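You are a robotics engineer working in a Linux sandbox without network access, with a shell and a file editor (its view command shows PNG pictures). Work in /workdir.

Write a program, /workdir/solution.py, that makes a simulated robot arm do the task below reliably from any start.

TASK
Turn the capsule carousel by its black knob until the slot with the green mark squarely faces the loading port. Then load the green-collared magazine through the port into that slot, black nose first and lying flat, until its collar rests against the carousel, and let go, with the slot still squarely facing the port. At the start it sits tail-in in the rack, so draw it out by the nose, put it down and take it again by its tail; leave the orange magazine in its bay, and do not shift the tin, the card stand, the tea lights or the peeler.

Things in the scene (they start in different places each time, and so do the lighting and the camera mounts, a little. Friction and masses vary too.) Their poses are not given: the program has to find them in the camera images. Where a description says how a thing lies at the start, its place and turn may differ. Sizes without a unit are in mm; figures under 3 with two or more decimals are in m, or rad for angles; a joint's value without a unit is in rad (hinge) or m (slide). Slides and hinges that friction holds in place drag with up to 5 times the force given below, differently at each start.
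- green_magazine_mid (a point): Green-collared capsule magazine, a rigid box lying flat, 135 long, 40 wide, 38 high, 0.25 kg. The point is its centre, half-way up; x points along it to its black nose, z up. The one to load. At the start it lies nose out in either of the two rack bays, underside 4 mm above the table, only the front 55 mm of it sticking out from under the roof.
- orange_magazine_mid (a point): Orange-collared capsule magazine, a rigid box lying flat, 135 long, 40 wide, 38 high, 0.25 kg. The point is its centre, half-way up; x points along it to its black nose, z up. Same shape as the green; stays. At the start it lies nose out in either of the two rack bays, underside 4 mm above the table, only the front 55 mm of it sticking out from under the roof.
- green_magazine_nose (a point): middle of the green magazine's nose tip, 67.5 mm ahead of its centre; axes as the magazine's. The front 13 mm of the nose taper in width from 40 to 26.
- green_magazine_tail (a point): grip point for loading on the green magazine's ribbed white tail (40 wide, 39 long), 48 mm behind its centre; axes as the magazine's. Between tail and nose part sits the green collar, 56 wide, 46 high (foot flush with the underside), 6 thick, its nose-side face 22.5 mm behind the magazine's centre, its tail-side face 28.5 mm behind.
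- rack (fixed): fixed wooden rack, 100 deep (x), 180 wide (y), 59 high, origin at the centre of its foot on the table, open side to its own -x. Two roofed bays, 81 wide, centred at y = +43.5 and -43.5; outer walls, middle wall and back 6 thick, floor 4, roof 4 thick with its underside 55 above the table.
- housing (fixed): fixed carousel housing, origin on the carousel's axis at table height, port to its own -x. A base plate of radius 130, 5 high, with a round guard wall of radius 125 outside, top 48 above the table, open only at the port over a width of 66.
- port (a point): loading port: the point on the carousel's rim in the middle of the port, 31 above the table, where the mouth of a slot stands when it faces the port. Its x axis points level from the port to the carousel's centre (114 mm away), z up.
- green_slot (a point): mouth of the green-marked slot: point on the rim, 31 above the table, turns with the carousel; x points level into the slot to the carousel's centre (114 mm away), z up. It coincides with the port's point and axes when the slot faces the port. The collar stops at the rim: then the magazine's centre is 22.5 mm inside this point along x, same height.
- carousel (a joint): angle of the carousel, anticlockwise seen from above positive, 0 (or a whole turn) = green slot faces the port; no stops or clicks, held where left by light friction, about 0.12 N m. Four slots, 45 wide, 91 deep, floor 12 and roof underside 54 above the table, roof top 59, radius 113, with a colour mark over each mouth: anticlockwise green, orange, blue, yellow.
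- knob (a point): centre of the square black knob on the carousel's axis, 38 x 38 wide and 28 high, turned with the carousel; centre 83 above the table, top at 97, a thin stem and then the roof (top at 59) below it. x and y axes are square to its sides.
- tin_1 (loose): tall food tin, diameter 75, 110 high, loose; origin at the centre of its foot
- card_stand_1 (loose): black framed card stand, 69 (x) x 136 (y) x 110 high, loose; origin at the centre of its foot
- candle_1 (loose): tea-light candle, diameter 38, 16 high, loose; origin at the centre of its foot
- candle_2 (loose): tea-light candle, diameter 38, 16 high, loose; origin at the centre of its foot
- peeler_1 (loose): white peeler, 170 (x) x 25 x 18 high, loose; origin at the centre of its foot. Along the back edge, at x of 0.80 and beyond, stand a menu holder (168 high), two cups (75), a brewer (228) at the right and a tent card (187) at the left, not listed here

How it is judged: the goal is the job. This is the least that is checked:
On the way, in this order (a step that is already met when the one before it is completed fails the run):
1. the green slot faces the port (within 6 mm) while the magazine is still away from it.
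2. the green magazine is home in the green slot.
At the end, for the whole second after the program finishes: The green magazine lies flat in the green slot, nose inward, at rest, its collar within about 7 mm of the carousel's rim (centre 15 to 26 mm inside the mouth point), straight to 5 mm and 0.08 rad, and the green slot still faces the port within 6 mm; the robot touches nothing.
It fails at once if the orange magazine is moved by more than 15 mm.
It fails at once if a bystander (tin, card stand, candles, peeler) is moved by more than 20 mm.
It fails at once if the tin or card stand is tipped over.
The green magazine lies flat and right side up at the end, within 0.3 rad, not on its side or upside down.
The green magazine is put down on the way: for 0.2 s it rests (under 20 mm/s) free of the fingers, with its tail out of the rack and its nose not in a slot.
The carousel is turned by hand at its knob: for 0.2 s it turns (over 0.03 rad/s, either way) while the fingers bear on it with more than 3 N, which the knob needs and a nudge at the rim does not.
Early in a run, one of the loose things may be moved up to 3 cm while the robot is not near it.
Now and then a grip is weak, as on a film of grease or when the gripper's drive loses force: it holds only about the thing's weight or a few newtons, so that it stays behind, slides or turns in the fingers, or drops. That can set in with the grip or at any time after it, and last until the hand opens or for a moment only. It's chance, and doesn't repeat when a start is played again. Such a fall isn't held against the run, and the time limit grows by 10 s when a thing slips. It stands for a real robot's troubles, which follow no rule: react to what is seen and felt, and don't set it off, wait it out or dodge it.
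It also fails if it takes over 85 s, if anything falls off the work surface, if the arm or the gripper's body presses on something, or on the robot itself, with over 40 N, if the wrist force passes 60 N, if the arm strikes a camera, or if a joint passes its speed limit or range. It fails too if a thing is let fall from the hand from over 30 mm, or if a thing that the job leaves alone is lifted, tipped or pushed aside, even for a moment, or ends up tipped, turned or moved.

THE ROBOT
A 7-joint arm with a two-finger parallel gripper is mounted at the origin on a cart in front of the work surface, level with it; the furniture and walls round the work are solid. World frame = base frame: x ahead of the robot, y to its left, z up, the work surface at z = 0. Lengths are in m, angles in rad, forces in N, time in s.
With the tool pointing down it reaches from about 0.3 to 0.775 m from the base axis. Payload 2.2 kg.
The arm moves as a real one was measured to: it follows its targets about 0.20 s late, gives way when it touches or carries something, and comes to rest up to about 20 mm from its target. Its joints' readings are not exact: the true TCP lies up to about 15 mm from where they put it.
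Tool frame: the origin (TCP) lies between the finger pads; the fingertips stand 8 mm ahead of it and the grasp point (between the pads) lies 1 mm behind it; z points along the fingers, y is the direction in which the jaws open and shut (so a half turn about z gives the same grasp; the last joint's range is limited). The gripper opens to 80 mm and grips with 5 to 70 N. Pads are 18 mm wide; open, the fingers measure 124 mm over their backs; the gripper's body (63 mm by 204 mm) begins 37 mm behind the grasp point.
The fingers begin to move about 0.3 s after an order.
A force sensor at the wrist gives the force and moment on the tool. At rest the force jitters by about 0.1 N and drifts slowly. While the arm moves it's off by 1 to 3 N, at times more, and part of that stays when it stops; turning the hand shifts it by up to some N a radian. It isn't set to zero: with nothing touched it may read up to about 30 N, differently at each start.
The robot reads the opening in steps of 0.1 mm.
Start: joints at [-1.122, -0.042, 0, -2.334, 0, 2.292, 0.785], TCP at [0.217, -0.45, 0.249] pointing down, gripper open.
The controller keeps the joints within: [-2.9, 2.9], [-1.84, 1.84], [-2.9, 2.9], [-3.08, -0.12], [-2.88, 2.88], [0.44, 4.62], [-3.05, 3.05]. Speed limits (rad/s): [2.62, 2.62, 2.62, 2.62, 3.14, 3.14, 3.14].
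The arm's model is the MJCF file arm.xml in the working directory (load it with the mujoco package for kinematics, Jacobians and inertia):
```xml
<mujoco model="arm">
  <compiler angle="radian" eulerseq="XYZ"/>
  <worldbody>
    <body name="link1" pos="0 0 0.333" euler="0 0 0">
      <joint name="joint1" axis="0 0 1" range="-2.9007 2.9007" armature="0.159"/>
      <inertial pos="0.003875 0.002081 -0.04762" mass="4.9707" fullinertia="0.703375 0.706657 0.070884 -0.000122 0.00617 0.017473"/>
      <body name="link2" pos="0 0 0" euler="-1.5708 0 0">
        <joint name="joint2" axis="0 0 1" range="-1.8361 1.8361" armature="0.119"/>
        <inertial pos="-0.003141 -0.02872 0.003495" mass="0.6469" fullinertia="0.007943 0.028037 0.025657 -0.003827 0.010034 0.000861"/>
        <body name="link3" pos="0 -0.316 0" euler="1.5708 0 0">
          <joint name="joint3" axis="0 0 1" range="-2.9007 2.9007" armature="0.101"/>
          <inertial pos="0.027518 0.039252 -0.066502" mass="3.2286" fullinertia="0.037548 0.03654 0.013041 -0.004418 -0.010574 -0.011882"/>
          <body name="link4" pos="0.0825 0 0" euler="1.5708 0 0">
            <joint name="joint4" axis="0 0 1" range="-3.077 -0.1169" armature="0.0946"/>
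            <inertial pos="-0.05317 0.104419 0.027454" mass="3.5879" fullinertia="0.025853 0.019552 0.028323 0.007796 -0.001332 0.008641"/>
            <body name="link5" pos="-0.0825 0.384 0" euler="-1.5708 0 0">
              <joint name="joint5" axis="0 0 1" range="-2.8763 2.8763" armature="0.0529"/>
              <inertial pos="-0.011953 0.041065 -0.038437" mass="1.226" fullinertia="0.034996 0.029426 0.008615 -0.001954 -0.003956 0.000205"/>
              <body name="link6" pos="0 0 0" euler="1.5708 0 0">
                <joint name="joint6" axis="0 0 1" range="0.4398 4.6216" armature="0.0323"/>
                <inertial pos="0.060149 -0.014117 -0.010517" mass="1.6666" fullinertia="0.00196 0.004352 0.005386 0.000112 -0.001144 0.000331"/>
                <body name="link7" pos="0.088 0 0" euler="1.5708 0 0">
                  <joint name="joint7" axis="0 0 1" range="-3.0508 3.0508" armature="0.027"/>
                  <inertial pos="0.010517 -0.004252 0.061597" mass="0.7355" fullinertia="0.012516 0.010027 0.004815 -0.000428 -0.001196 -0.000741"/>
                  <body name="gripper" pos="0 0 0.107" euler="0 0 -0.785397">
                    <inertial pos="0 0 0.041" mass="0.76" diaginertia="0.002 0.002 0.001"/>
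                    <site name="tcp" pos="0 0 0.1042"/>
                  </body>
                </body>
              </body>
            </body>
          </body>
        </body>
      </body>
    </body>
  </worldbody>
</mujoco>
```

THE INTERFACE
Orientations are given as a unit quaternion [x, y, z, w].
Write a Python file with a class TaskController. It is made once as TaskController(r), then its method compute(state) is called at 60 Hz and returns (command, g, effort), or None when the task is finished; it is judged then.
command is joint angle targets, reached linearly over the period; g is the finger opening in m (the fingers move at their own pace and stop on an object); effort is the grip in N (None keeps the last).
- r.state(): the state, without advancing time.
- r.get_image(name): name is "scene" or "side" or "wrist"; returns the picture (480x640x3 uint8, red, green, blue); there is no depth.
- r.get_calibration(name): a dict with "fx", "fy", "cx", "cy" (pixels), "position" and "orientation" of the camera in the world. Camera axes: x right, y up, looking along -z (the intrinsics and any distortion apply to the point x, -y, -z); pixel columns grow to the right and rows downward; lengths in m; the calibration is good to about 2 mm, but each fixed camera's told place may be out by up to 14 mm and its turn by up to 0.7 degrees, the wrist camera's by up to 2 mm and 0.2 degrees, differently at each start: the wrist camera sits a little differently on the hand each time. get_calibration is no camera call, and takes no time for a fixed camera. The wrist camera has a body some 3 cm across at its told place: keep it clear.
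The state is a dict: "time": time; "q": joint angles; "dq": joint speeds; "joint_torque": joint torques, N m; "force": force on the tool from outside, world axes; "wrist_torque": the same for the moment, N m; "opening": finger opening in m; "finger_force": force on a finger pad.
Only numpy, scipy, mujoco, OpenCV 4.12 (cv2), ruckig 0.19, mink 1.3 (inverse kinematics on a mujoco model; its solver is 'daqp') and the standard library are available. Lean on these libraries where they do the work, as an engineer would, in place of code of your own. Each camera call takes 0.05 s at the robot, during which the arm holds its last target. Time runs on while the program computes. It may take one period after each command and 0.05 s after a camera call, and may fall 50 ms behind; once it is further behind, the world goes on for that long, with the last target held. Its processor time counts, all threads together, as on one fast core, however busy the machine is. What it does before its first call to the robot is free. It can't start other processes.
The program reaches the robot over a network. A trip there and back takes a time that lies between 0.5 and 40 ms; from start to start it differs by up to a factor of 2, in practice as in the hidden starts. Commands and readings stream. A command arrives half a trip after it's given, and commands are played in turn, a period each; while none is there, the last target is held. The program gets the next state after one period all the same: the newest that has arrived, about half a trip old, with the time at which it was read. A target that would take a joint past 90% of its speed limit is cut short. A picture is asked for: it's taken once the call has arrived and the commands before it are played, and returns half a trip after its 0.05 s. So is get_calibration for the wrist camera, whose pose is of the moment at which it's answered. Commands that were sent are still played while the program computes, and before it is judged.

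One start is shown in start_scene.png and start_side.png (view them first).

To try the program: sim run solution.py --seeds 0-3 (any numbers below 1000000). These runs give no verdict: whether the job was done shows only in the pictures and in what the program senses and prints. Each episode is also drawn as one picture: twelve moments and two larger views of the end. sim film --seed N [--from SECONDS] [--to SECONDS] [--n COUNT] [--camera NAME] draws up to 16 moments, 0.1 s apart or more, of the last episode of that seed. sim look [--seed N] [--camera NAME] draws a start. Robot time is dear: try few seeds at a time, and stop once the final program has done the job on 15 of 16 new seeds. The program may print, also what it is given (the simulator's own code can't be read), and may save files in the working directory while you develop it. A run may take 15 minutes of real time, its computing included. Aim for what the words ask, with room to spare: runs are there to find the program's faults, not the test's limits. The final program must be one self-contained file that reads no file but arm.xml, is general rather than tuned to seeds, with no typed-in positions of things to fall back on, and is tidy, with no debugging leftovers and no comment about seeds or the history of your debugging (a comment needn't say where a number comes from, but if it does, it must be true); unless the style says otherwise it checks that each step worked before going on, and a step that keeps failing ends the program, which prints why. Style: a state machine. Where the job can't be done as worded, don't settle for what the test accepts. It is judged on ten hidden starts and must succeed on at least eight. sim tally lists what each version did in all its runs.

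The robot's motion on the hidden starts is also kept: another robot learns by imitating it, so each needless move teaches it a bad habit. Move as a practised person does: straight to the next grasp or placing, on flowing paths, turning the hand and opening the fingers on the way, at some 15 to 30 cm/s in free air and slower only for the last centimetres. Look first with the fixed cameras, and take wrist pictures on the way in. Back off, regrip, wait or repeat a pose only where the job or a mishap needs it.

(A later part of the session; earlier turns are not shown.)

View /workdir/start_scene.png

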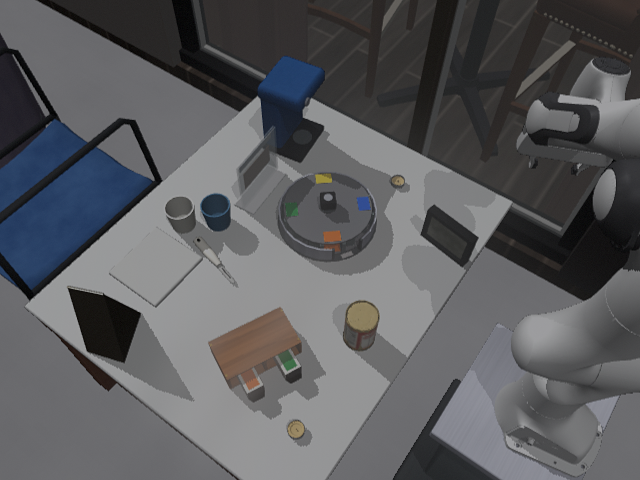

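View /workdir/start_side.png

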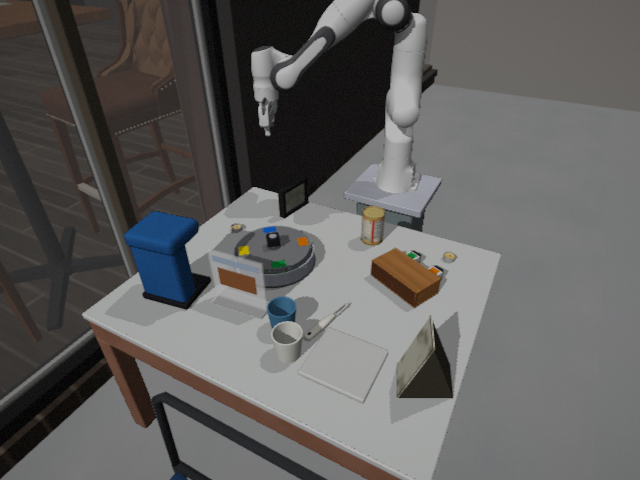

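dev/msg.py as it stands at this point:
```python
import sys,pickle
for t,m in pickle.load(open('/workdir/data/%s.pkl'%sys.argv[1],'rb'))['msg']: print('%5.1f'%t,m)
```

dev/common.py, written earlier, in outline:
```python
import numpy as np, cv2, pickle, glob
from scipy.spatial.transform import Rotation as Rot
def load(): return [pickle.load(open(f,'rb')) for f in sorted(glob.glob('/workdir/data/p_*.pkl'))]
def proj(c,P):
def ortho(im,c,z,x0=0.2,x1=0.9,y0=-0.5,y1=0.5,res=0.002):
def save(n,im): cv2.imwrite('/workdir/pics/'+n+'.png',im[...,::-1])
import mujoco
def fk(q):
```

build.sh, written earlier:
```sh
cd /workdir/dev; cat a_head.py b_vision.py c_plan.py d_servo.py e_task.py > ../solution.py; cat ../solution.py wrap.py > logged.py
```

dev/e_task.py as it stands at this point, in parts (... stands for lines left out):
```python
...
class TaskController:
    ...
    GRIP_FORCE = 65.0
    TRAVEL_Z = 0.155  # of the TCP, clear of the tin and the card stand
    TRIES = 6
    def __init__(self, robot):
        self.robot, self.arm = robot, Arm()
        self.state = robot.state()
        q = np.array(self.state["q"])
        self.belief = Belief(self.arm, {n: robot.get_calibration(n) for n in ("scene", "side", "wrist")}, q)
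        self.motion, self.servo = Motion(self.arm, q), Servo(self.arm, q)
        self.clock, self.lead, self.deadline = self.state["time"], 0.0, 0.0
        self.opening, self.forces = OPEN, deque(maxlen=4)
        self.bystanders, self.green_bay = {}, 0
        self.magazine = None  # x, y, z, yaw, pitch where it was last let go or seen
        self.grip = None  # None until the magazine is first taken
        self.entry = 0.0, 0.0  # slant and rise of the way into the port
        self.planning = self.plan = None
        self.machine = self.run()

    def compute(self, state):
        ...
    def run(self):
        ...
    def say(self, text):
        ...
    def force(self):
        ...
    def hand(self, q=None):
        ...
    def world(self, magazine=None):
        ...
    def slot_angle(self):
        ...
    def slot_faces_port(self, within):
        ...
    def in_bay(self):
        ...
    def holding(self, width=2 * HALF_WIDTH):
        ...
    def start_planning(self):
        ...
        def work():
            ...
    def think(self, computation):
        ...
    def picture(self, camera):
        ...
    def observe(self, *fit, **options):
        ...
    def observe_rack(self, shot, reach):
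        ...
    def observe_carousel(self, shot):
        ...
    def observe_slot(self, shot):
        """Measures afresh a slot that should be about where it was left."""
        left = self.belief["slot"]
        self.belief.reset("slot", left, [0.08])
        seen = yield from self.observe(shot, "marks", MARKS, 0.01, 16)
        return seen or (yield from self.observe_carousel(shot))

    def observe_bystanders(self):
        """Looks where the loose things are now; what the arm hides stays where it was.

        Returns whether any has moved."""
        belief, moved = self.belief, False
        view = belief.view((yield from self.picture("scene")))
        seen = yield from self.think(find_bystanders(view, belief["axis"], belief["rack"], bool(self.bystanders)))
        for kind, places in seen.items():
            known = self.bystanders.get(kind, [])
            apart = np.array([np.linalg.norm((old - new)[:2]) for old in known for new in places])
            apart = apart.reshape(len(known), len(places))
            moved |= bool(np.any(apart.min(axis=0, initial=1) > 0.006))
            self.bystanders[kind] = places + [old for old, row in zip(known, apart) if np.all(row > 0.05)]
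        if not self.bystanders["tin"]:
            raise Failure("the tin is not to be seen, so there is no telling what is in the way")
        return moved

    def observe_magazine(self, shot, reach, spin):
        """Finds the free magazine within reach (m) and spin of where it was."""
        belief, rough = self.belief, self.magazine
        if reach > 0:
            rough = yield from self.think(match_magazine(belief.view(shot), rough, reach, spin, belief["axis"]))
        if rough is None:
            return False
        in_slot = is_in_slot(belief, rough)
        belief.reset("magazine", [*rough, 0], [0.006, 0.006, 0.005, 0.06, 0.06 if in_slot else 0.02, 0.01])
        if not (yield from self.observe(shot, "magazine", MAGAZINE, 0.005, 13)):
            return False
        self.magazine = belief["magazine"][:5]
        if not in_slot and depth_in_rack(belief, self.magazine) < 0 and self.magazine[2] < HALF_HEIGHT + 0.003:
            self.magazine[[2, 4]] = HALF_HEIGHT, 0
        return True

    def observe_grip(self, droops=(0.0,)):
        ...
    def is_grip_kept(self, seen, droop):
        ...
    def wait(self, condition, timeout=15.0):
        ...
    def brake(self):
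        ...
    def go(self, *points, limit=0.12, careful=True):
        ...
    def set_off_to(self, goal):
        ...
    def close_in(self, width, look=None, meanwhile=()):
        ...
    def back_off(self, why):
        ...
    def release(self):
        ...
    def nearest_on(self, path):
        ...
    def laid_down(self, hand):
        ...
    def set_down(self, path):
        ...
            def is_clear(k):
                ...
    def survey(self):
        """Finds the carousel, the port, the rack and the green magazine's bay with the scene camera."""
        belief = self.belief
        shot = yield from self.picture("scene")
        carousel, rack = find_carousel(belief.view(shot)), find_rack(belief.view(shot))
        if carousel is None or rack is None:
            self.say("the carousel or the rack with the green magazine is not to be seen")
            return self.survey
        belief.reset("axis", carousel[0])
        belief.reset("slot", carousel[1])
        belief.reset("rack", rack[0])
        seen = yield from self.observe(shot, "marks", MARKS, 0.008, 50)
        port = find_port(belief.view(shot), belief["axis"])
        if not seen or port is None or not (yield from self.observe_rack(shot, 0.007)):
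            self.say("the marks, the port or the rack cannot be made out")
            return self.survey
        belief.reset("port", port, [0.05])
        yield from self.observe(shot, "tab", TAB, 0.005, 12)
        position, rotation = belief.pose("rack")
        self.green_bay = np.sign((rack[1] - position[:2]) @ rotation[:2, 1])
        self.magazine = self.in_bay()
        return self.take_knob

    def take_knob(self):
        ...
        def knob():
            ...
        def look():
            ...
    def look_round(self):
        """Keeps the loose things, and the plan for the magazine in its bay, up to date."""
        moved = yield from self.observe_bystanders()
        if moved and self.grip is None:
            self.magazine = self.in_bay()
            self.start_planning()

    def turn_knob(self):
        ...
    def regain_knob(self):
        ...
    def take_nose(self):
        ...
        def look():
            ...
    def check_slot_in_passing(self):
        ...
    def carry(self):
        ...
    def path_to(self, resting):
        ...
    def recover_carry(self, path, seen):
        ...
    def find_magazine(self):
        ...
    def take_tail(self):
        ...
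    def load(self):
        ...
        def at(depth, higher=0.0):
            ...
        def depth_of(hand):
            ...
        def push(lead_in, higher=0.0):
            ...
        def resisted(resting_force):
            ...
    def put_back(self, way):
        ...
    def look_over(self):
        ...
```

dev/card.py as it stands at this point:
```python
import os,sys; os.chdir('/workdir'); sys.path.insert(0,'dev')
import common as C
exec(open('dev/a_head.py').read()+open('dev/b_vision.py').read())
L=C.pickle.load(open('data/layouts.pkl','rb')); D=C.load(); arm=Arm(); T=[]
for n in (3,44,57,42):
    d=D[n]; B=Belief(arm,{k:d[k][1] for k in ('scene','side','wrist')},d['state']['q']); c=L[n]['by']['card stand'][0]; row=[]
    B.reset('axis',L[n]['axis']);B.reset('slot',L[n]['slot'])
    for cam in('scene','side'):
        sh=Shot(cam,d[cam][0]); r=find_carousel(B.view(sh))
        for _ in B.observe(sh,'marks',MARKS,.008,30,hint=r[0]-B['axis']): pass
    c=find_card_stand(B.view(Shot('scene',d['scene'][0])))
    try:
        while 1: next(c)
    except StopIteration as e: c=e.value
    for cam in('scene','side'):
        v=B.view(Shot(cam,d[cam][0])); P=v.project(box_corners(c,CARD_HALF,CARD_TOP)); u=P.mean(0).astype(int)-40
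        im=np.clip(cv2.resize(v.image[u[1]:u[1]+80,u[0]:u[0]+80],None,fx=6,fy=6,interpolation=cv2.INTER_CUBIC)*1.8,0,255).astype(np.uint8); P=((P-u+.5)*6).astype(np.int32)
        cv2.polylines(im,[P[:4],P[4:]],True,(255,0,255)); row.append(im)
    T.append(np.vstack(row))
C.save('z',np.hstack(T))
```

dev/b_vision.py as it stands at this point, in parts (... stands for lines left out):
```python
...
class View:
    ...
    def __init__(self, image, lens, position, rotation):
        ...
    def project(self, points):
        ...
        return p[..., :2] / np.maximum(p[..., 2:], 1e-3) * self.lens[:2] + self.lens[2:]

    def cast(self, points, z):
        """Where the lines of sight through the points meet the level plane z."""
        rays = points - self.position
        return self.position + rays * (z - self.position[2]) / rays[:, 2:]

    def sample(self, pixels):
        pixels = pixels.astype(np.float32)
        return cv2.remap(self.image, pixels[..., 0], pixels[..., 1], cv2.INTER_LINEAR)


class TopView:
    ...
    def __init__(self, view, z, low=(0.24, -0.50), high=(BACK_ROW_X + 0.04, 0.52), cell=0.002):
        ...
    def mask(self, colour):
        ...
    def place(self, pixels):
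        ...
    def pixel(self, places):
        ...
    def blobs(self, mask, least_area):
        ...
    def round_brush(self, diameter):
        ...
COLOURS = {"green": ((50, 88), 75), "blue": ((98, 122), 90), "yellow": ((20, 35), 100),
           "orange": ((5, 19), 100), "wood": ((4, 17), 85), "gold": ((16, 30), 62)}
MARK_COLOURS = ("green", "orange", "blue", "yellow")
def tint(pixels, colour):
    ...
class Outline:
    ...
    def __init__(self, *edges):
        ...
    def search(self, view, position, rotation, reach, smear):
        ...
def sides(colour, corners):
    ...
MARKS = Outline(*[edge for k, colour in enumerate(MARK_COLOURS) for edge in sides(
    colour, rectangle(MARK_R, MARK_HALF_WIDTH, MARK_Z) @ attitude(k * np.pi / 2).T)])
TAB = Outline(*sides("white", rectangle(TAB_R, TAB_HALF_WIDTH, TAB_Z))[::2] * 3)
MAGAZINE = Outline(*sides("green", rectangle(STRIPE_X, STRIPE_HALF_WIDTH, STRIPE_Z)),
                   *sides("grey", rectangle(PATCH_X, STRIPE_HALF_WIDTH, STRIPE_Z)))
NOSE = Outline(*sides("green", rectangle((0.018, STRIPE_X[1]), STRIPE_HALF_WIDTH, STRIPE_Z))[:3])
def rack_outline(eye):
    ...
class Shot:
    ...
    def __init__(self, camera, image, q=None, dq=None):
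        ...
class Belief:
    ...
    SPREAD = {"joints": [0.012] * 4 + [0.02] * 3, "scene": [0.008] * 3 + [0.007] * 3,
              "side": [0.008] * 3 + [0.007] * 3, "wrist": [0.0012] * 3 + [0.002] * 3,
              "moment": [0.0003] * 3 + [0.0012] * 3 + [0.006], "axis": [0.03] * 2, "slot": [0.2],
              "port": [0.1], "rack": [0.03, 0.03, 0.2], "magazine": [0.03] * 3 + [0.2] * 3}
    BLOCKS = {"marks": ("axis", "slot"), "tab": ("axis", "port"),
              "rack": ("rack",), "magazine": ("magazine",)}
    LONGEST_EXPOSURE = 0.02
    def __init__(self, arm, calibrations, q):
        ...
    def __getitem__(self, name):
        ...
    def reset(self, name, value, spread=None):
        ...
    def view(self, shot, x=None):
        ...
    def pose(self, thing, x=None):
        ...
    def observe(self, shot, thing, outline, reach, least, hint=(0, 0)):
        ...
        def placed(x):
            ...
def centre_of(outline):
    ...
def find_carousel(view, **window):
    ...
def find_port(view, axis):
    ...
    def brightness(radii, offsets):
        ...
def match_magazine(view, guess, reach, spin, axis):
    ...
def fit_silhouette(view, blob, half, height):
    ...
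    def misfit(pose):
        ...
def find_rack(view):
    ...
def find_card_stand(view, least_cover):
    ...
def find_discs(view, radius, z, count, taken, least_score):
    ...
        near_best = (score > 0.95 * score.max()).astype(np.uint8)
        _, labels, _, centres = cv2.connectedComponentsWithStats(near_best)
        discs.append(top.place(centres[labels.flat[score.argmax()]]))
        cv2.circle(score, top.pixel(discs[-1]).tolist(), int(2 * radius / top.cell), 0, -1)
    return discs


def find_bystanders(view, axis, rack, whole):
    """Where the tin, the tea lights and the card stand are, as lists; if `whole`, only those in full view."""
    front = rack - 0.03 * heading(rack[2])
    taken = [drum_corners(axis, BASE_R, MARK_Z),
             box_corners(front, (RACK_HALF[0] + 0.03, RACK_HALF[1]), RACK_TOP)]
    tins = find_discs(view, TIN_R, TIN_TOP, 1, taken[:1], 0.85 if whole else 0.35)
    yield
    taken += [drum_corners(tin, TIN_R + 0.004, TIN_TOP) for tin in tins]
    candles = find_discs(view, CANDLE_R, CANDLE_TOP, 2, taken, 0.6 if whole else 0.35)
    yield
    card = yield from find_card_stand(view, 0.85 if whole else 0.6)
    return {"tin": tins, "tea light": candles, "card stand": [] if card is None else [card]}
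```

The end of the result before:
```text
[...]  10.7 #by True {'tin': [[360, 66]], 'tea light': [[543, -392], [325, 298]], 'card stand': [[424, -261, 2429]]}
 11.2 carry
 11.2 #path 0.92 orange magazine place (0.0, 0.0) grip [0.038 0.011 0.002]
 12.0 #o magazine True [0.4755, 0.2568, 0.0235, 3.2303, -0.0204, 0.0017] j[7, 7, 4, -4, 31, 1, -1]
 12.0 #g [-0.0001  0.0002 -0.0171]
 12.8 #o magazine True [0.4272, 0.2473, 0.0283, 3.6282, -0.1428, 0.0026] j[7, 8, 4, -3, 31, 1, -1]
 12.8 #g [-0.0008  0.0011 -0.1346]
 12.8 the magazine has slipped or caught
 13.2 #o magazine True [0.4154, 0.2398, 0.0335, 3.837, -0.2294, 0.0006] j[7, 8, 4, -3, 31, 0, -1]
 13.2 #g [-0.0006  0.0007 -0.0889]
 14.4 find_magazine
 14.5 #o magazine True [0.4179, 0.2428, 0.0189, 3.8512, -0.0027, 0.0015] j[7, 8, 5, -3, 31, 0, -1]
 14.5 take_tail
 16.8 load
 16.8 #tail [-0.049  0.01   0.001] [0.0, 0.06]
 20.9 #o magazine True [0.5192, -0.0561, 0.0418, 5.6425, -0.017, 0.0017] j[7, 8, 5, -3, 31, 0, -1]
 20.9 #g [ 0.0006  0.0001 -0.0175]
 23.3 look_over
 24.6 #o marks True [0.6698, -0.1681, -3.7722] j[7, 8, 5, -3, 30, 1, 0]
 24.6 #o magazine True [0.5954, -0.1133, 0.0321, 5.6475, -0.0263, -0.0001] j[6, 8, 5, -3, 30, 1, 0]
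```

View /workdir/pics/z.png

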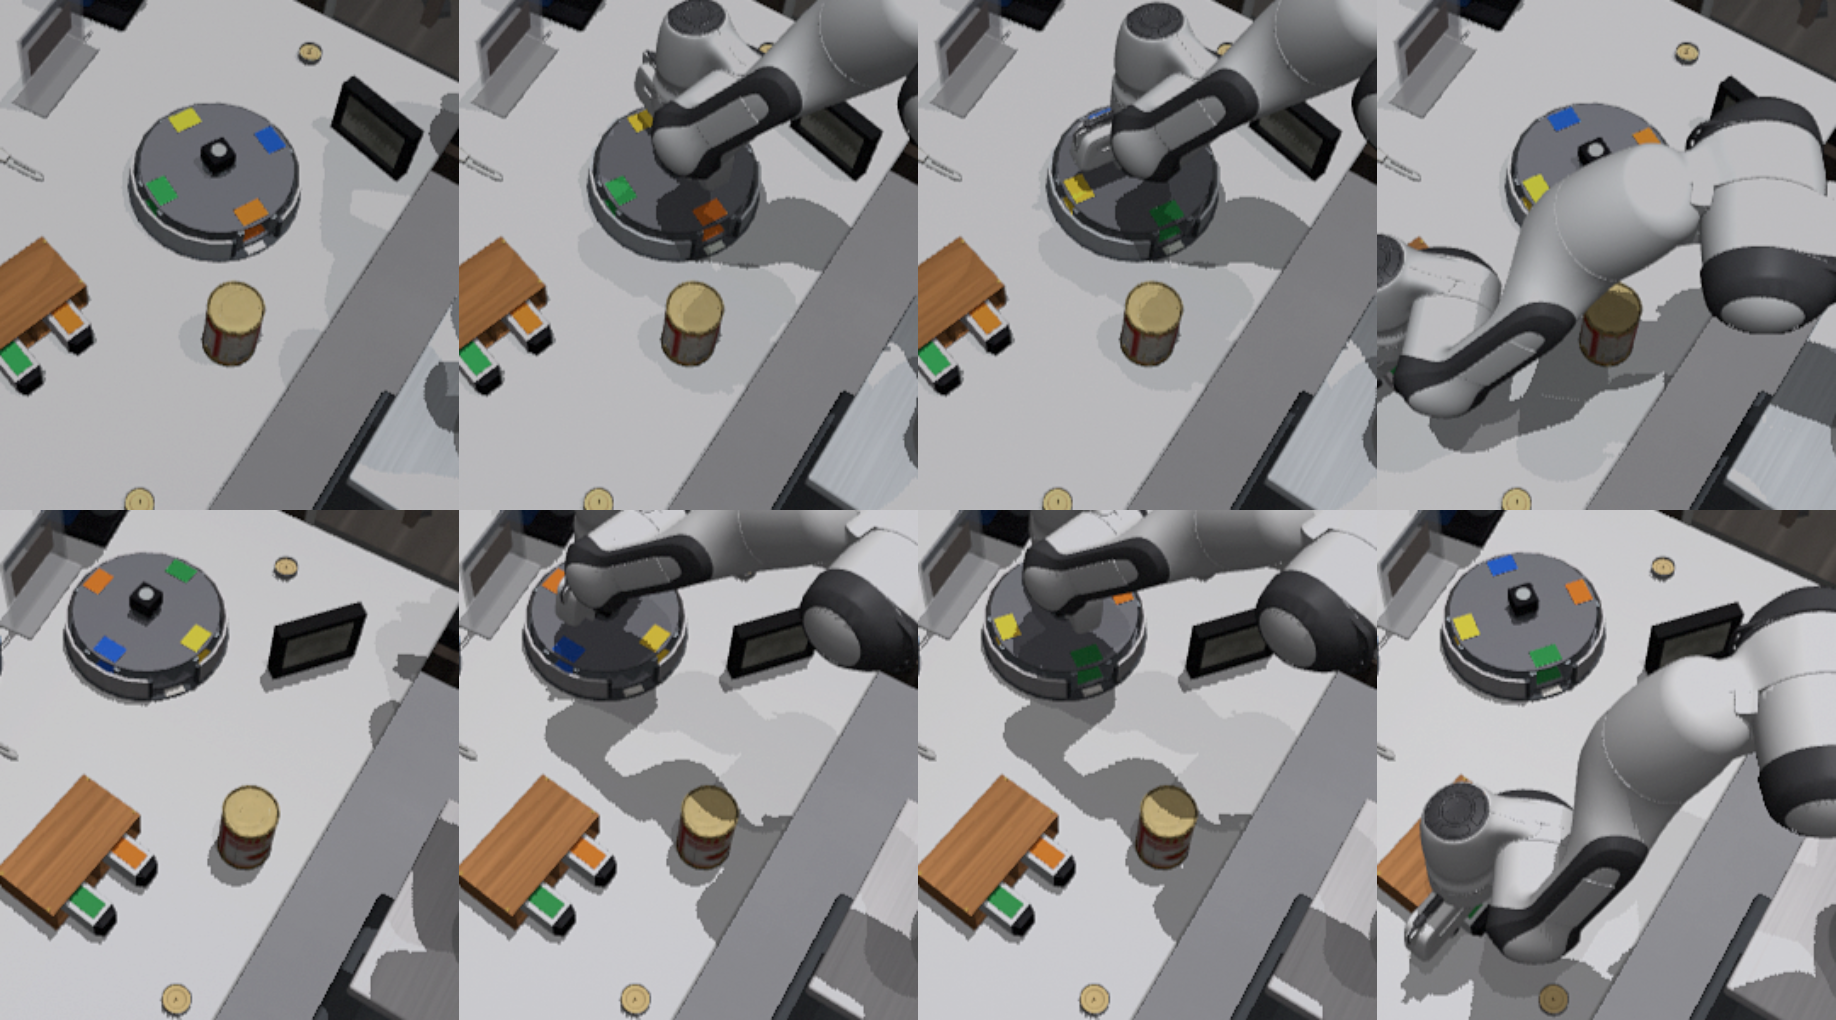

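```bash
cd /workdir/dev; python - <<'E'
s=open('e_task.py').read()
a=s.index('    def observe_bystanders'); b=s.index('    def observe_magazine')
s=s[:a]+'''    def observe_bystanders(self):
        """Keeps the loose things up to date; returns whether there is any news of them.

        They are taken from the first picture, where the arm hides nothing, until seen to have moved."""
        belief, news = self.belief, not self.bystanders
        view = belief.view((yield from self.picture("scene")))
        if news:
            self.first_view = View(self.first_view.image, view.lens, view.position, view.rotation)
            self.bystanders = yield from self.think(find_bystanders(self.first_view, belief, whole=False))
        seen = yield from self.think(find_bystanders(view, belief, whole=True))
        for kind, (count, noise) in BYSTANDERS.items():
            known = self.bystanders[kind] = [view.recast(old, self.first_view) for old in self.bystanders[kind]]
            for new in seen[kind]:
                apart, k = min([(1.0, 0)] + [(np.linalg.norm((old - new)[:2]), k) for k, old in enumerate(known)])
                if noise < apart < 0.05:
                    self.say(f"the {kind} has moved by {apart * 1e3:.0f} mm")
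                    known[k], news = new, True
                elif apart > 0.05 and len(known) < count:
                    known.append(new)
                    news = True
        self.first_view = view
        if not self.bystanders["tin"]:
            raise Failure("the tin is not to be seen, so there is no telling what is in the way")
        return news

'''+s[b:]
s=s.replace("self.first_view","self.scene_view")
s=s.replace("self.bystanders, self.green_bay = {}, 0\n","self.bystanders, self.green_bay = {}, 0\n        self.scene_view = None  # the scene camera's last picture, as it was then believed to stand\n")
s=s.replace('''        self.magazine = self.in_bay()
        return self.take_knob
''','''        self.magazine, self.scene_view = self.in_bay(), belief.view(shot)
        return self.take_knob
''')
s=s.replace('''        moved = yield from self.observe_bystanders()
        if moved and''','''        news = yield from self.observe_bystanders()
        if news and''')
open('e_task.py','w').write(s)
s=open('b_vision.py').read()
s=s.replace('''    def sample(self, pixels):''','''    def recast(self, place, before):
        """Corrects a place (x, y, ...) that was found when this camera was thought to stand as `before`."""
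        ray = (np.array([*place[:2], TIN_TOP / 2]) - before.position) @ before.rotation @ self.rotation.T
        return np.r_[self.cast(self.position + ray[None], TIN_TOP / 2)[0, :2], place[2:]]

    def sample(self, pixels):''')
s=s.replace('''def find_bystanders(view, axis, rack, whole):''','''# How many there are of each, and how far one may seem to move when the arm hides an edge of it.
BYSTANDERS = {"tin": (1, 0.0055), "tea light": (2, 0.0055), "card stand": (1, 0.011)}


def find_bystanders(view, belief, whole):''')
s=s.replace("front = rack - 0.03 * heading(rack[2])","front = belief[\"rack\"] - 0.03 * heading(belief[\"rack\"][2])").replace("taken = [drum_corners(axis, BASE_R","taken = [drum_corners(belief[\"axis\"], BASE_R")
open('b_vision.py','w').write(s)
E
grep -n find_bystanders *.py | grep -v -e logged -e touch; sh build.sh; cd ..; sim run dev/logged.py --seeds 104-107
```

```text
b_vision.py:402:def find_bystanders(view, belief, whole):
e_task.py:158:            self.bystanders = yield from self.think(find_bystanders(self.scene_view, belief, whole=False))
e_task.py:159:        seen = yield from self.think(find_bystanders(view, belief, whole=True))
tv.py:17:    v=B.view(sh); by=run(find_bystanders(v,B['axis'],B['rack'],False)); P,R=B.pose('rack'); tin=by['tin'];cs=by['tea light'];card=by['card stand'][0];pe=None
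seed 104: ran (24.32 s)
  peaks (forces smoothed over 0.04 s; joint_speed as a share of its limit): {'wrist_N': 8.91, 'joint_speed': 0.48}
  printed:
      0.0 s  survey
      0.1 s  take_knob
      3.9 s  #by True {'tin': [[423, 126]], 'tea light': [[539, -372], [390, 310]], 'card stand': [[352, -282, 2418]]}
      4.4 s  turn_knob
      7.3 s  the green slot is -2.5 mm from the port
      7.8 s  the green slot is +0.4 mm from the port
      7.9 s  #by False {'tin': [[424, 125]], 'tea light': [[541, -372], [391, 310]], 'card stand': [[354, -282, 2418]]}
      8.4 s  take_nose
      9.5 s  the green slot is +0.7 mm from the port
     11.7 s  #by False {'tin': [[423, 125]], 'tea light': [[541, -372], [390, 310]], 'card stand': [[354, -282, 2418]]}
     12.1 s  carry
     12.1 s  #path 0.88 tin place (0.0, 0.0) grip [0.038 0.011 0.001]
     16.5 s  find_magazine
     16.6 s  take_tail
     18.4 s  load
     18.4 s  #tail [-0.048  0.009 -0.377] [0.0, 0.0]
     21.4 s  look_over
     22.9 s  the collar is 1.8 mm from the rim
     22.9 s  the green slot is +1.2 mm from the port
     22.9 s  done
    joints [-0.0027  0.0064  0.0111 -0.0036  0.0276 -0.0008  0.0009] wrist [ 0.0006  0.0017  0.0002  0.0003 -0.0023 -0.0011] scene [ 0.002  -0.0064  0.0079 -0.0085 -0.0033  0.0005]
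    log r_2921
seed 105: ran (11.07 s)
  peaks (forces smoothed over 0.04 s; joint_speed as a share of its limit): {'wrist_N': 5.7, 'joint_speed': 0.47}
  printed:
      0.0 s  survey
      0.1 s  the marks, the port or the rack cannot be made out
      0.1 s  survey
      0.2 s  take_knob
      4.2 s  #by True {'tin': [[419, 104]], 'tea light': [[551, -358], [332, 289]], 'card stand': [[366, -300, 1866]]}
      4.6 s  turn_knob
      7.6 s  the green slot is -1.0 mm from the port
      7.7 s  #by False {'tin': [[419, 105]], 'tea light': [[551, -357], [332, 289]], 'card stand': [[366, -299, 1866]]}
      8.2 s  take_nose
      9.3 s  the green slot is -0.6 mm from the port
      9.3 s  gave up: the tin leaves no room to draw the magazine out
    joints [ 0.001   0.0045  0.0109 -0.0071  0.0259  0.002   0.0035] wrist [-0.0006 -0.0006  0.0001  0.0006 -0.0008 -0.0001] scene [ 0.0034 -0.0007 -0.006  -0.004  -0.0019  0.0005]
    log r_6162
seed 106: ran (24.33 s)
  peaks (forces smoothed over 0.04 s; joint_speed as a share of its limit): {'wrist_N': 6.81, 'joint_speed': 0.56}
  printed:
      0.0 s  survey
      0.1 s  take_knob
      3.2 s  #by True {'tin': [[366, 136]], 'tea light': [[336, 311], [519, -321]], 'card stand': [[409, -282, 1582]]}
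      3.6 s  turn_knob
      5.6 s  the green slot is +1.0 mm from the port
      5.7 s  #by False {'tin': [[365, 136]], 'tea light': [[336, 311], [519, -320]], 'card stand': [[409, -282, 1582]]}
      6.2 s  take_nose
      7.2 s  the green slot is +0.9 mm from the port
      9.4 s  #by False {'tin': [[365, 136]], 'tea light': [[335, 311], [518, -321]], 'card stand': [[408, -282, 1582]]}
      9.8 s  carry
      9.9 s  #path 0.89 tin place (0.0, 0.0) grip [0.038 0.01  0.   ]
     10.1 s  the magazine has slipped or caught
     11.4 s  find_magazine
     11.5 s  take_nose
     11.8 s  #by False {'tin': [[365, 136]], 'tea light': [[335, 311], [518, -321]], 'card stand': [[408, -282, 1582]]}
     12.3 s  carry
     12.3 s  #path 0.82 tin place (0.0, 0.0) grip [0.038 0.01  0.   ]
     17.0 s  find_magazine
     17.1 s  take_tail
     18.6 s  load
     18.6 s  #tail [-0.049  0.009 -0.   ] [0.0, 0.0]
     21.6 s  look_over
     22.8 s  the collar is 1.3 mm from the rim
     22.8 s  the green slot is +1.1 mm from the port
     22.8 s  done
    joints [ 0.002   0.0064  0.0063 -0.0049  0.0303  0.001  -0.0027] wrist [-0.0003  0.0005  0.0001 -0.0011  0.0004  0.    ] scene [-0.0002 -0.0044  0.0044 -0.0079 -0.      0.0028]
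    log r_1441
seed 107: ran (26.43 s)
  peaks (forces smoothed over 0.04 s; joint_speed as a share of its limit): {'wrist_N': 10.19, 'joint_speed': 0.58}
  printed:
      0.0 s  survey
      0.1 s  take_knob
      3.6 s  #by True {'tin': [[348, 137]], 'tea light': [[342, 291]], 'card stand': [[444, -304, 2062]]}
      4.1 s  turn_knob
      7.4 s  the green slot is -0.9 mm from the port
      7.5 s  #by False {'tin': [[348, 138]], 'tea light': [[342, 291]], 'card stand': [[444, -304, 2062]]}
      8.0 s  take_nose
      9.0 s  the green slot is -0.8 mm from the port
     11.4 s  #by True {'tin': [[348, 137]], 'tea light': [[342, 290], [359, 73]], 'card stand': [[443, -305, 2062]]}
     11.9 s  carry
     11.9 s  #path 0.87 tin place (0.0, 0.0) grip [0.038 0.01  0.001]
     12.1 s  the magazine has slipped or caught
     13.4 s  find_magazine
     13.5 s  take_nose
     13.9 s  the tea light has moved by 10 mm
     13.9 s  #by True {'tin': [[348, 137]], 'tea light': [[342, 290], [349, 76]], 'card stand': [[443, -305, 2062]]}
     14.3 s  carry
     14.4 s  #path 0.85 tin place (0.0, 0.0) grip [0.038 0.01  0.001]
     19.1 s  find_magazine
     19.1 s  take_tail
     20.7 s  load
     20.7 s  #tail [-0.048  0.009 -0.   ] [0.0, 0.0]
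     23.7 s  look_over
     24.9 s  the collar is 1.3 mm from the rim
     24.9 s  the green slot is -0.8 mm from the port
     24.9 s  done
    joints [-0.001   0.0064  0.0032 -0.0017  0.03   -0.0028  0.    ] wrist [ 0.0001  0.0003 -0.0003 -0.0015  0.0007  0.0002] scene [-0.0056 -0.0003  0.0135 -0.0059  0.0002  0.0071]
    log r_706
seed 104 drawn, picture: /workdir/pics/film_83_104.png
seed 105 drawn, picture: /workdir/pics/film_83_105.png
seed 106 drawn, picture: /workdir/pics/film_83_106.png
seed 107 drawn, picture: /workdir/pics/film_83_107.png
4 run
```

```bash
cd /workdir/dev; python msg.py r_6162; python msg.py r_1441 | sed -n 17,32p;  python msg.py r_706 | sed -n 17,32p; cat tp.py tv.py; python - <<'E'
from common import *
D=pickle.load(open('/workdir/data/r_6162.pkl','rb')); P=D['pics']
a=cv2.resize(P[0][2][140:480,150:480],None,fx=2.8,fy=2.8); w=[p[2] for p in P if p[1]=='wrist'][-1]
save('z',np.hstack([a,np.vstack([w,P[-1][2]])[:a.shape[0]]]))
E
```

View /workdir/pics/z.png

```text
  0.0 survey
  0.1 #o marks True [0.652, -0.1197, -1.2097] j[0, 0, 0, 0, 0, 0, 0]
  0.1 #o rack False [0.5799, 0.2162, -0.102] j[0, 0, 0, 0, 0, 0, 0]
  0.1 the marks, the port or the rack cannot be made out
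  0.1 survey
  0.2 #o marks True [0.6525, -0.12, -1.2098] j[0, 0, 0, 0, 0, 0, 0]
  0.2 #o rack True [0.5697, 0.2248, -0.2183] j[0, 0, 0, 0, 0, 0, 0]
  0.2 #o tab True [0.6524, -0.1188, 2.4508] j[0, 0, 0, 0, 0, 0, 0]
  0.2 take_knob
  3.1 #o marks True [0.6566, -0.1207, -1.2085] j[0, 4, 4, -5, 25, -4, 4]
  3.5 #o marks True [0.6567, -0.1191, -1.2093] j[1, 5, 7, -6, 28, -1, -1]
  4.2 #by True {'tin': [[419, 104]], 'tea light': [[551, -358], [332, 289]], 'card stand': [[366, -300, 1866]]}
  4.6 turn_knob
  7.6 #o marks True [0.6569, -0.1186, -3.8228] j[1, 5, 10, -5, 27, 1, 1]
  7.6 the green slot is -1.0 mm from the port
  7.7 #by False {'tin': [[419, 105]], 'tea light': [[551, -357], [332, 289]], 'card stand': [[366, -299, 1866]]}
  8.2 take_nose
  9.3 #o marks True [0.6567, -0.1178, -3.8264] j[1, 5, 11, -7, 26, 2, 4]
  9.3 #o tab False [0.6567, -0.1178, 2.4516] j[1, 5, 11, -7, 26, 2, 4]
  9.3 the green slot is -0.6 mm from the port
  9.3 gave up: the tin leaves no room to draw the magazine out
  8.3 #o rack True [0.5842, 0.2783, 0.0611] j[2, 6, 8, -5, 30, -1, -3]
  8.3 #o magazine True [0.5487, 0.2316, 0.023, 3.2123, 0.0001, -0.0001] j[3, 7, 9, -4, 30, -2, -2]
  8.7 #o rack True [0.5837, 0.2794, 0.0627] j[4, 6, 7, -4, 31, -1, -3]
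  8.7 #o magazine True [0.5483, 0.2316, 0.023, 3.2265, 0.0001, -0.0001] j[3, 6, 6, -4, 32, -2, -4]
  9.4 #by False {'tin': [[365, 136]], 'tea light': [[335, 311], [518, -321]], 'card stand': [[408, -282, 1582]]}
  9.8 carry
  9.9 #path 0.89 tin place (0.0, 0.0) grip [0.038 0.01  0.   ]
 10.1 the magazine has slipped or caught
 11.4 find_magazine
 11.5 #o magazine True [0.5427, 0.2326, 0.0226, 3.2457, 0.001, -0.0005] j[3, 6, 6, -4, 32, -2, -4]
 11.5 take_nose
 11.8 #by False {'tin': [[365, 136]], 'tea light': [[335, 311], [518, -321]], 'card stand': [[408, -282, 1582]]}
 12.3 carry
 12.3 #path 0.82 tin place (0.0, 0.0) grip [0.038 0.01  0.   ]
 13.2 #o magazine True [0.5068, 0.224, 0.0237, 3.4411, -0.0167, -0.0053] j[3, 6, 6, -4, 32, -2, -4]
 13.2 #g [ 0.0002 -0.0001 -0.0063]
 10.4 #o rack True [0.6067, 0.2664, -0.2885] j[1, 6, 6, -2, 29, -4, 1]
 10.4 #o magazine True [0.5579, 0.2359, 0.023, 2.8463, -0.0001, 0.0001] j[0, 6, 5, -2, 29, -4, 1]
 10.8 #o rack True [0.6064, 0.2662, -0.2865] j[1, 5, 4, -2, 30, -4, 0]
 10.8 #o magazine True [0.5571, 0.2357, 0.023, 2.8343, 0.0001, 0.0001] j[1, 6, 3, -2, 31, -4, -1]
 11.4 #by True {'tin': [[348, 137]], 'tea light': [[342, 290], [359, 73]], 'card stand': [[443, -305, 2062]]}
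 11.9 carry
 11.9 #path 0.87 tin place (0.0, 0.0) grip [0.038 0.01  0.001]
 12.1 the magazine has slipped or caught
 13.4 find_magazine
 13.5 #o magazine True [0.5539, 0.2352, 0.0225, 2.904, 0.0045, 0.001] j[1, 6, 2, -2, 31, -4, -2]
 13.5 take_nose
 13.9 the tea light has moved by 10 mm
 13.9 #by True {'tin': [[348, 137]], 'tea light': [[342, 290], [349, 76]], 'card stand': [[443, -305, 2062]]}
 14.3 carry
 14.4 #path 0.85 tin place (0.0, 0.0) grip [0.038 0.01  0.001]
 15.2 #o magazine True [0.5269, 0.2355, 0.0245, 3.1296, 0.0356, -0.0009] j[1, 6, 2, -2, 32, -4, -2]
import os,sys; os.environ['OPENBLAS_NUM_THREADS']='1'; os.chdir('/workdir'); sys.path.insert(0,'dev')
import common as C
exec(''.join(open('dev/'+f).read() for f in ('a_head.py','b_vision.py','c_plan.py')))
np.set_printoptions(precision=3,suppress=True,linewidth=200)
def run(g):
    try:
        while True: next(g)
    except StopIteration as e: return e.value
L=C.pickle.load(open('data/layouts.pkl','rb')); d=C.load()[0]; arm=Arm()
def draw(world,hand,path):
    im=np.full((420,480,3),255,np.uint8); px=lambda p:np.stack([(.48-p[...,1])*600,(.85-p[...,0])*680*600/680],-1).astype(np.int32)
    def box(c,R,h,col): cv2.polylines(im,[cv2.convexHull(px(c+(np.array([[i,j,k] for i in(-1,1) for j in(-1,1) for k in(-1,1)])*h)@R.T))],True,col,1,cv2.LINE_AA)
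    for n,c,R,h,r in zip(world.name,world.centre,world.rotation,world.half,world.radius):
        if r>0: cv2.circle(im,px(c).tolist(),int(r*600),(0,0,0),1,cv2.LINE_AA)
        else: box(c,R,h,(0,0,0))
    if path is None: return im
    for p in path[::22].tolist()+[path[-1]]:
        p=np.array(p);F=attitudes(p)
        for n,c,R,h in zip(hand.name,hand.centre,hand.rotation,hand.half):
            if n=='magazine': box(p[:3]+F@c,F@R,h,(0,160,0))
            if n=='body': box(p[:3]+F@c,F@R,h,(190,190,255))
    cv2.polylines(im,[px(path[:,:3])],False,(255,0,0),2)
    for k,col in((2,(255,0,0)),(4,(0,0,255))): cv2.polylines(im,[np.c_[np.arange(200)*2+20,410-path[:,k]*(600 if k==2 else 150)].astype(np.int32)],False,col,1)
    return im
def one(n):
    l=L[n]; t0=time.process_time()
    B=Belief(arm,{k:d[k][1] for k in ('scene','side','wrist')},d['state']['q'])
    for k in('axis','port','rack'): B.reset(k,l[k])
    P,R=B.pose('rack'); bay=np.sign(((l['mag'][:3]-P)@R)[1]); W=world_solids(B,l['by'],bay)
    a=run(choose_resting_place(W,B)); t1=time.process_time(); c=run(choose_loading(W,B,resting_place(B,*a[2])))
    b=run(plan_carry(W,B,l['mag'][:5],resting_place(B,*a[2]))); path=curve(*b[2]) if b[2] is not None else None
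    s='%d rest %.2f %s %s %s | carry %.2f %s %.2f z %.3f pitch %s  t %.2f %.2f %s'%(n,*a[:3],(c[3][2],c[4],c[5],'MID') if c[3] in MIDDLE_GRIPS else (c[3][2],c[4],c[5]),*b[:2],b[3][2],path[:,2].max()-.029,np.array([path[:,4].min(),path[:,4].max()]),t1-t0,time.process_time()-t1,'FAIL' if min(a[0],b[0])<0 else '')
    im=draw(W,hand_solids(.04,b[3]),path); cv2.putText(im,'%d %.2f %.2f'%(n,a[0],b[0]),(5,15),0,.5,(0,0,0)); return s,im
from multiprocessing import Pool
ns=eval(sys.argv[1]) if len(sys.argv)>1 else range(64)
with Pool(4) as p: r=p.map(one,ns)
for s,_ in r: print(s)
T=[x[1] for x in r]+[r[0][1]*0]*16
C.save('z',np.vstack([np.hstack(T[i*4:i*4+4]) for i in range(4)]))
import os,sys; os.chdir('/workdir'); sys.path.insert(0,'dev')
import common as C
exec(open('dev/a_head.py').read()+open('dev/b_vision.py').read())
np.set_printoptions(precision=3,suppress=True,linewidth=200)
def run(g):
    try:
        while True: next(g)
    except StopIteration as e: return e.value
arm=Arm(); tiles=[];L=[]
for n,d in enumerate(C.load()):
    t0=time.process_time()
    B=Belief(arm,{k:d[k][1] for k in ('scene','side','wrist')},d['state']['q']); sh=Shot('scene',d['scene'][0]); sd=Shot('side',d['side'][0])
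    a,s=find_carousel(B.view(sh)); B.reset('axis',a);B.reset('slot',s); o1=run(B.observe(sh,'marks',MARKS,.008,50))
    p=find_port(B.view(sh),B['axis']); B.reset('port',p); o2=run(B.observe(sh,'tab',TAB,.005,12))
    rk,st=find_rack(B.view(sh)); B.reset('rack',rk); P,R=B.pose('rack'); o3=run(B.observe(sh,'rack',rack_outline((B.view(sh).position-P)@R),.007,22))
    yaw=B['rack'][2]+np.pi; B.reset('magazine',[*(st-.033*heading(yaw)[:2]),.023,yaw,0,0],[.02,.02,.0003,.04,.002,.002]); o4=run(B.observe(sh,'magazine',NOSE,.006,10))
    v=B.view(sh); by=run(find_bystanders(v,B['axis'],B['rack'],False)); P,R=B.pose('rack'); tin=by['tin'];cs=by['tea light'];card=by['card stand'][0];pe=None
    L.append(dict(axis=B['axis'],port=B['port'][0],slot=B['slot'][0],rack=B['rack'],mag=B['magazine'],by=by))
    print(n,o1,o2,o3,o4,by,round(time.process_time()-t0,3))
    im=cv2.resize(sh.image,None,fx=1.5,fy=1.5)
    def dots(pts,c=(255,0,255)):
        for u in v.project(pts): cv2.circle(im,(u*1.5+.25).round().astype(int).tolist(),1,c,-1)
    for th,o in (('marks',MARKS),('tab',TAB),('rack',rack_outline((v.position-P)@R)),('magazine',NOSE)):
        p_,r_=B.pose(th); dots(o.points@r_.T+p_)
    for c,r,z in [(tin[0],TIN_R,TIN_TOP)]+[(c,CANDLE_R,CANDLE_TOP) for c in cs]: dots(np.array([[*c,z]+r*heading(a) for a in np.arange(0,6.28,.5)]),(0,255,255))
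    for z in (0,.11): dots(rectangle((-.016,.016),.068,z)@attitude(card[2]).T+(*card[:2],0),(255,255,0))
    if pe is not None: dots(np.array([(*pe[:2],.009)+s*heading(pe[2]) for s in np.linspace(-.085,.085,9)]),(255,0,0))
    tiles.append(im[200:720,240:770])
C.pickle.dump(L,open('data/layouts.pkl','wb')); k=int(sys.argv[1]); C.save('z',np.vstack([np.hstack(tiles[k+i*4:k+i*4+4]) for i in range(3)]))
```

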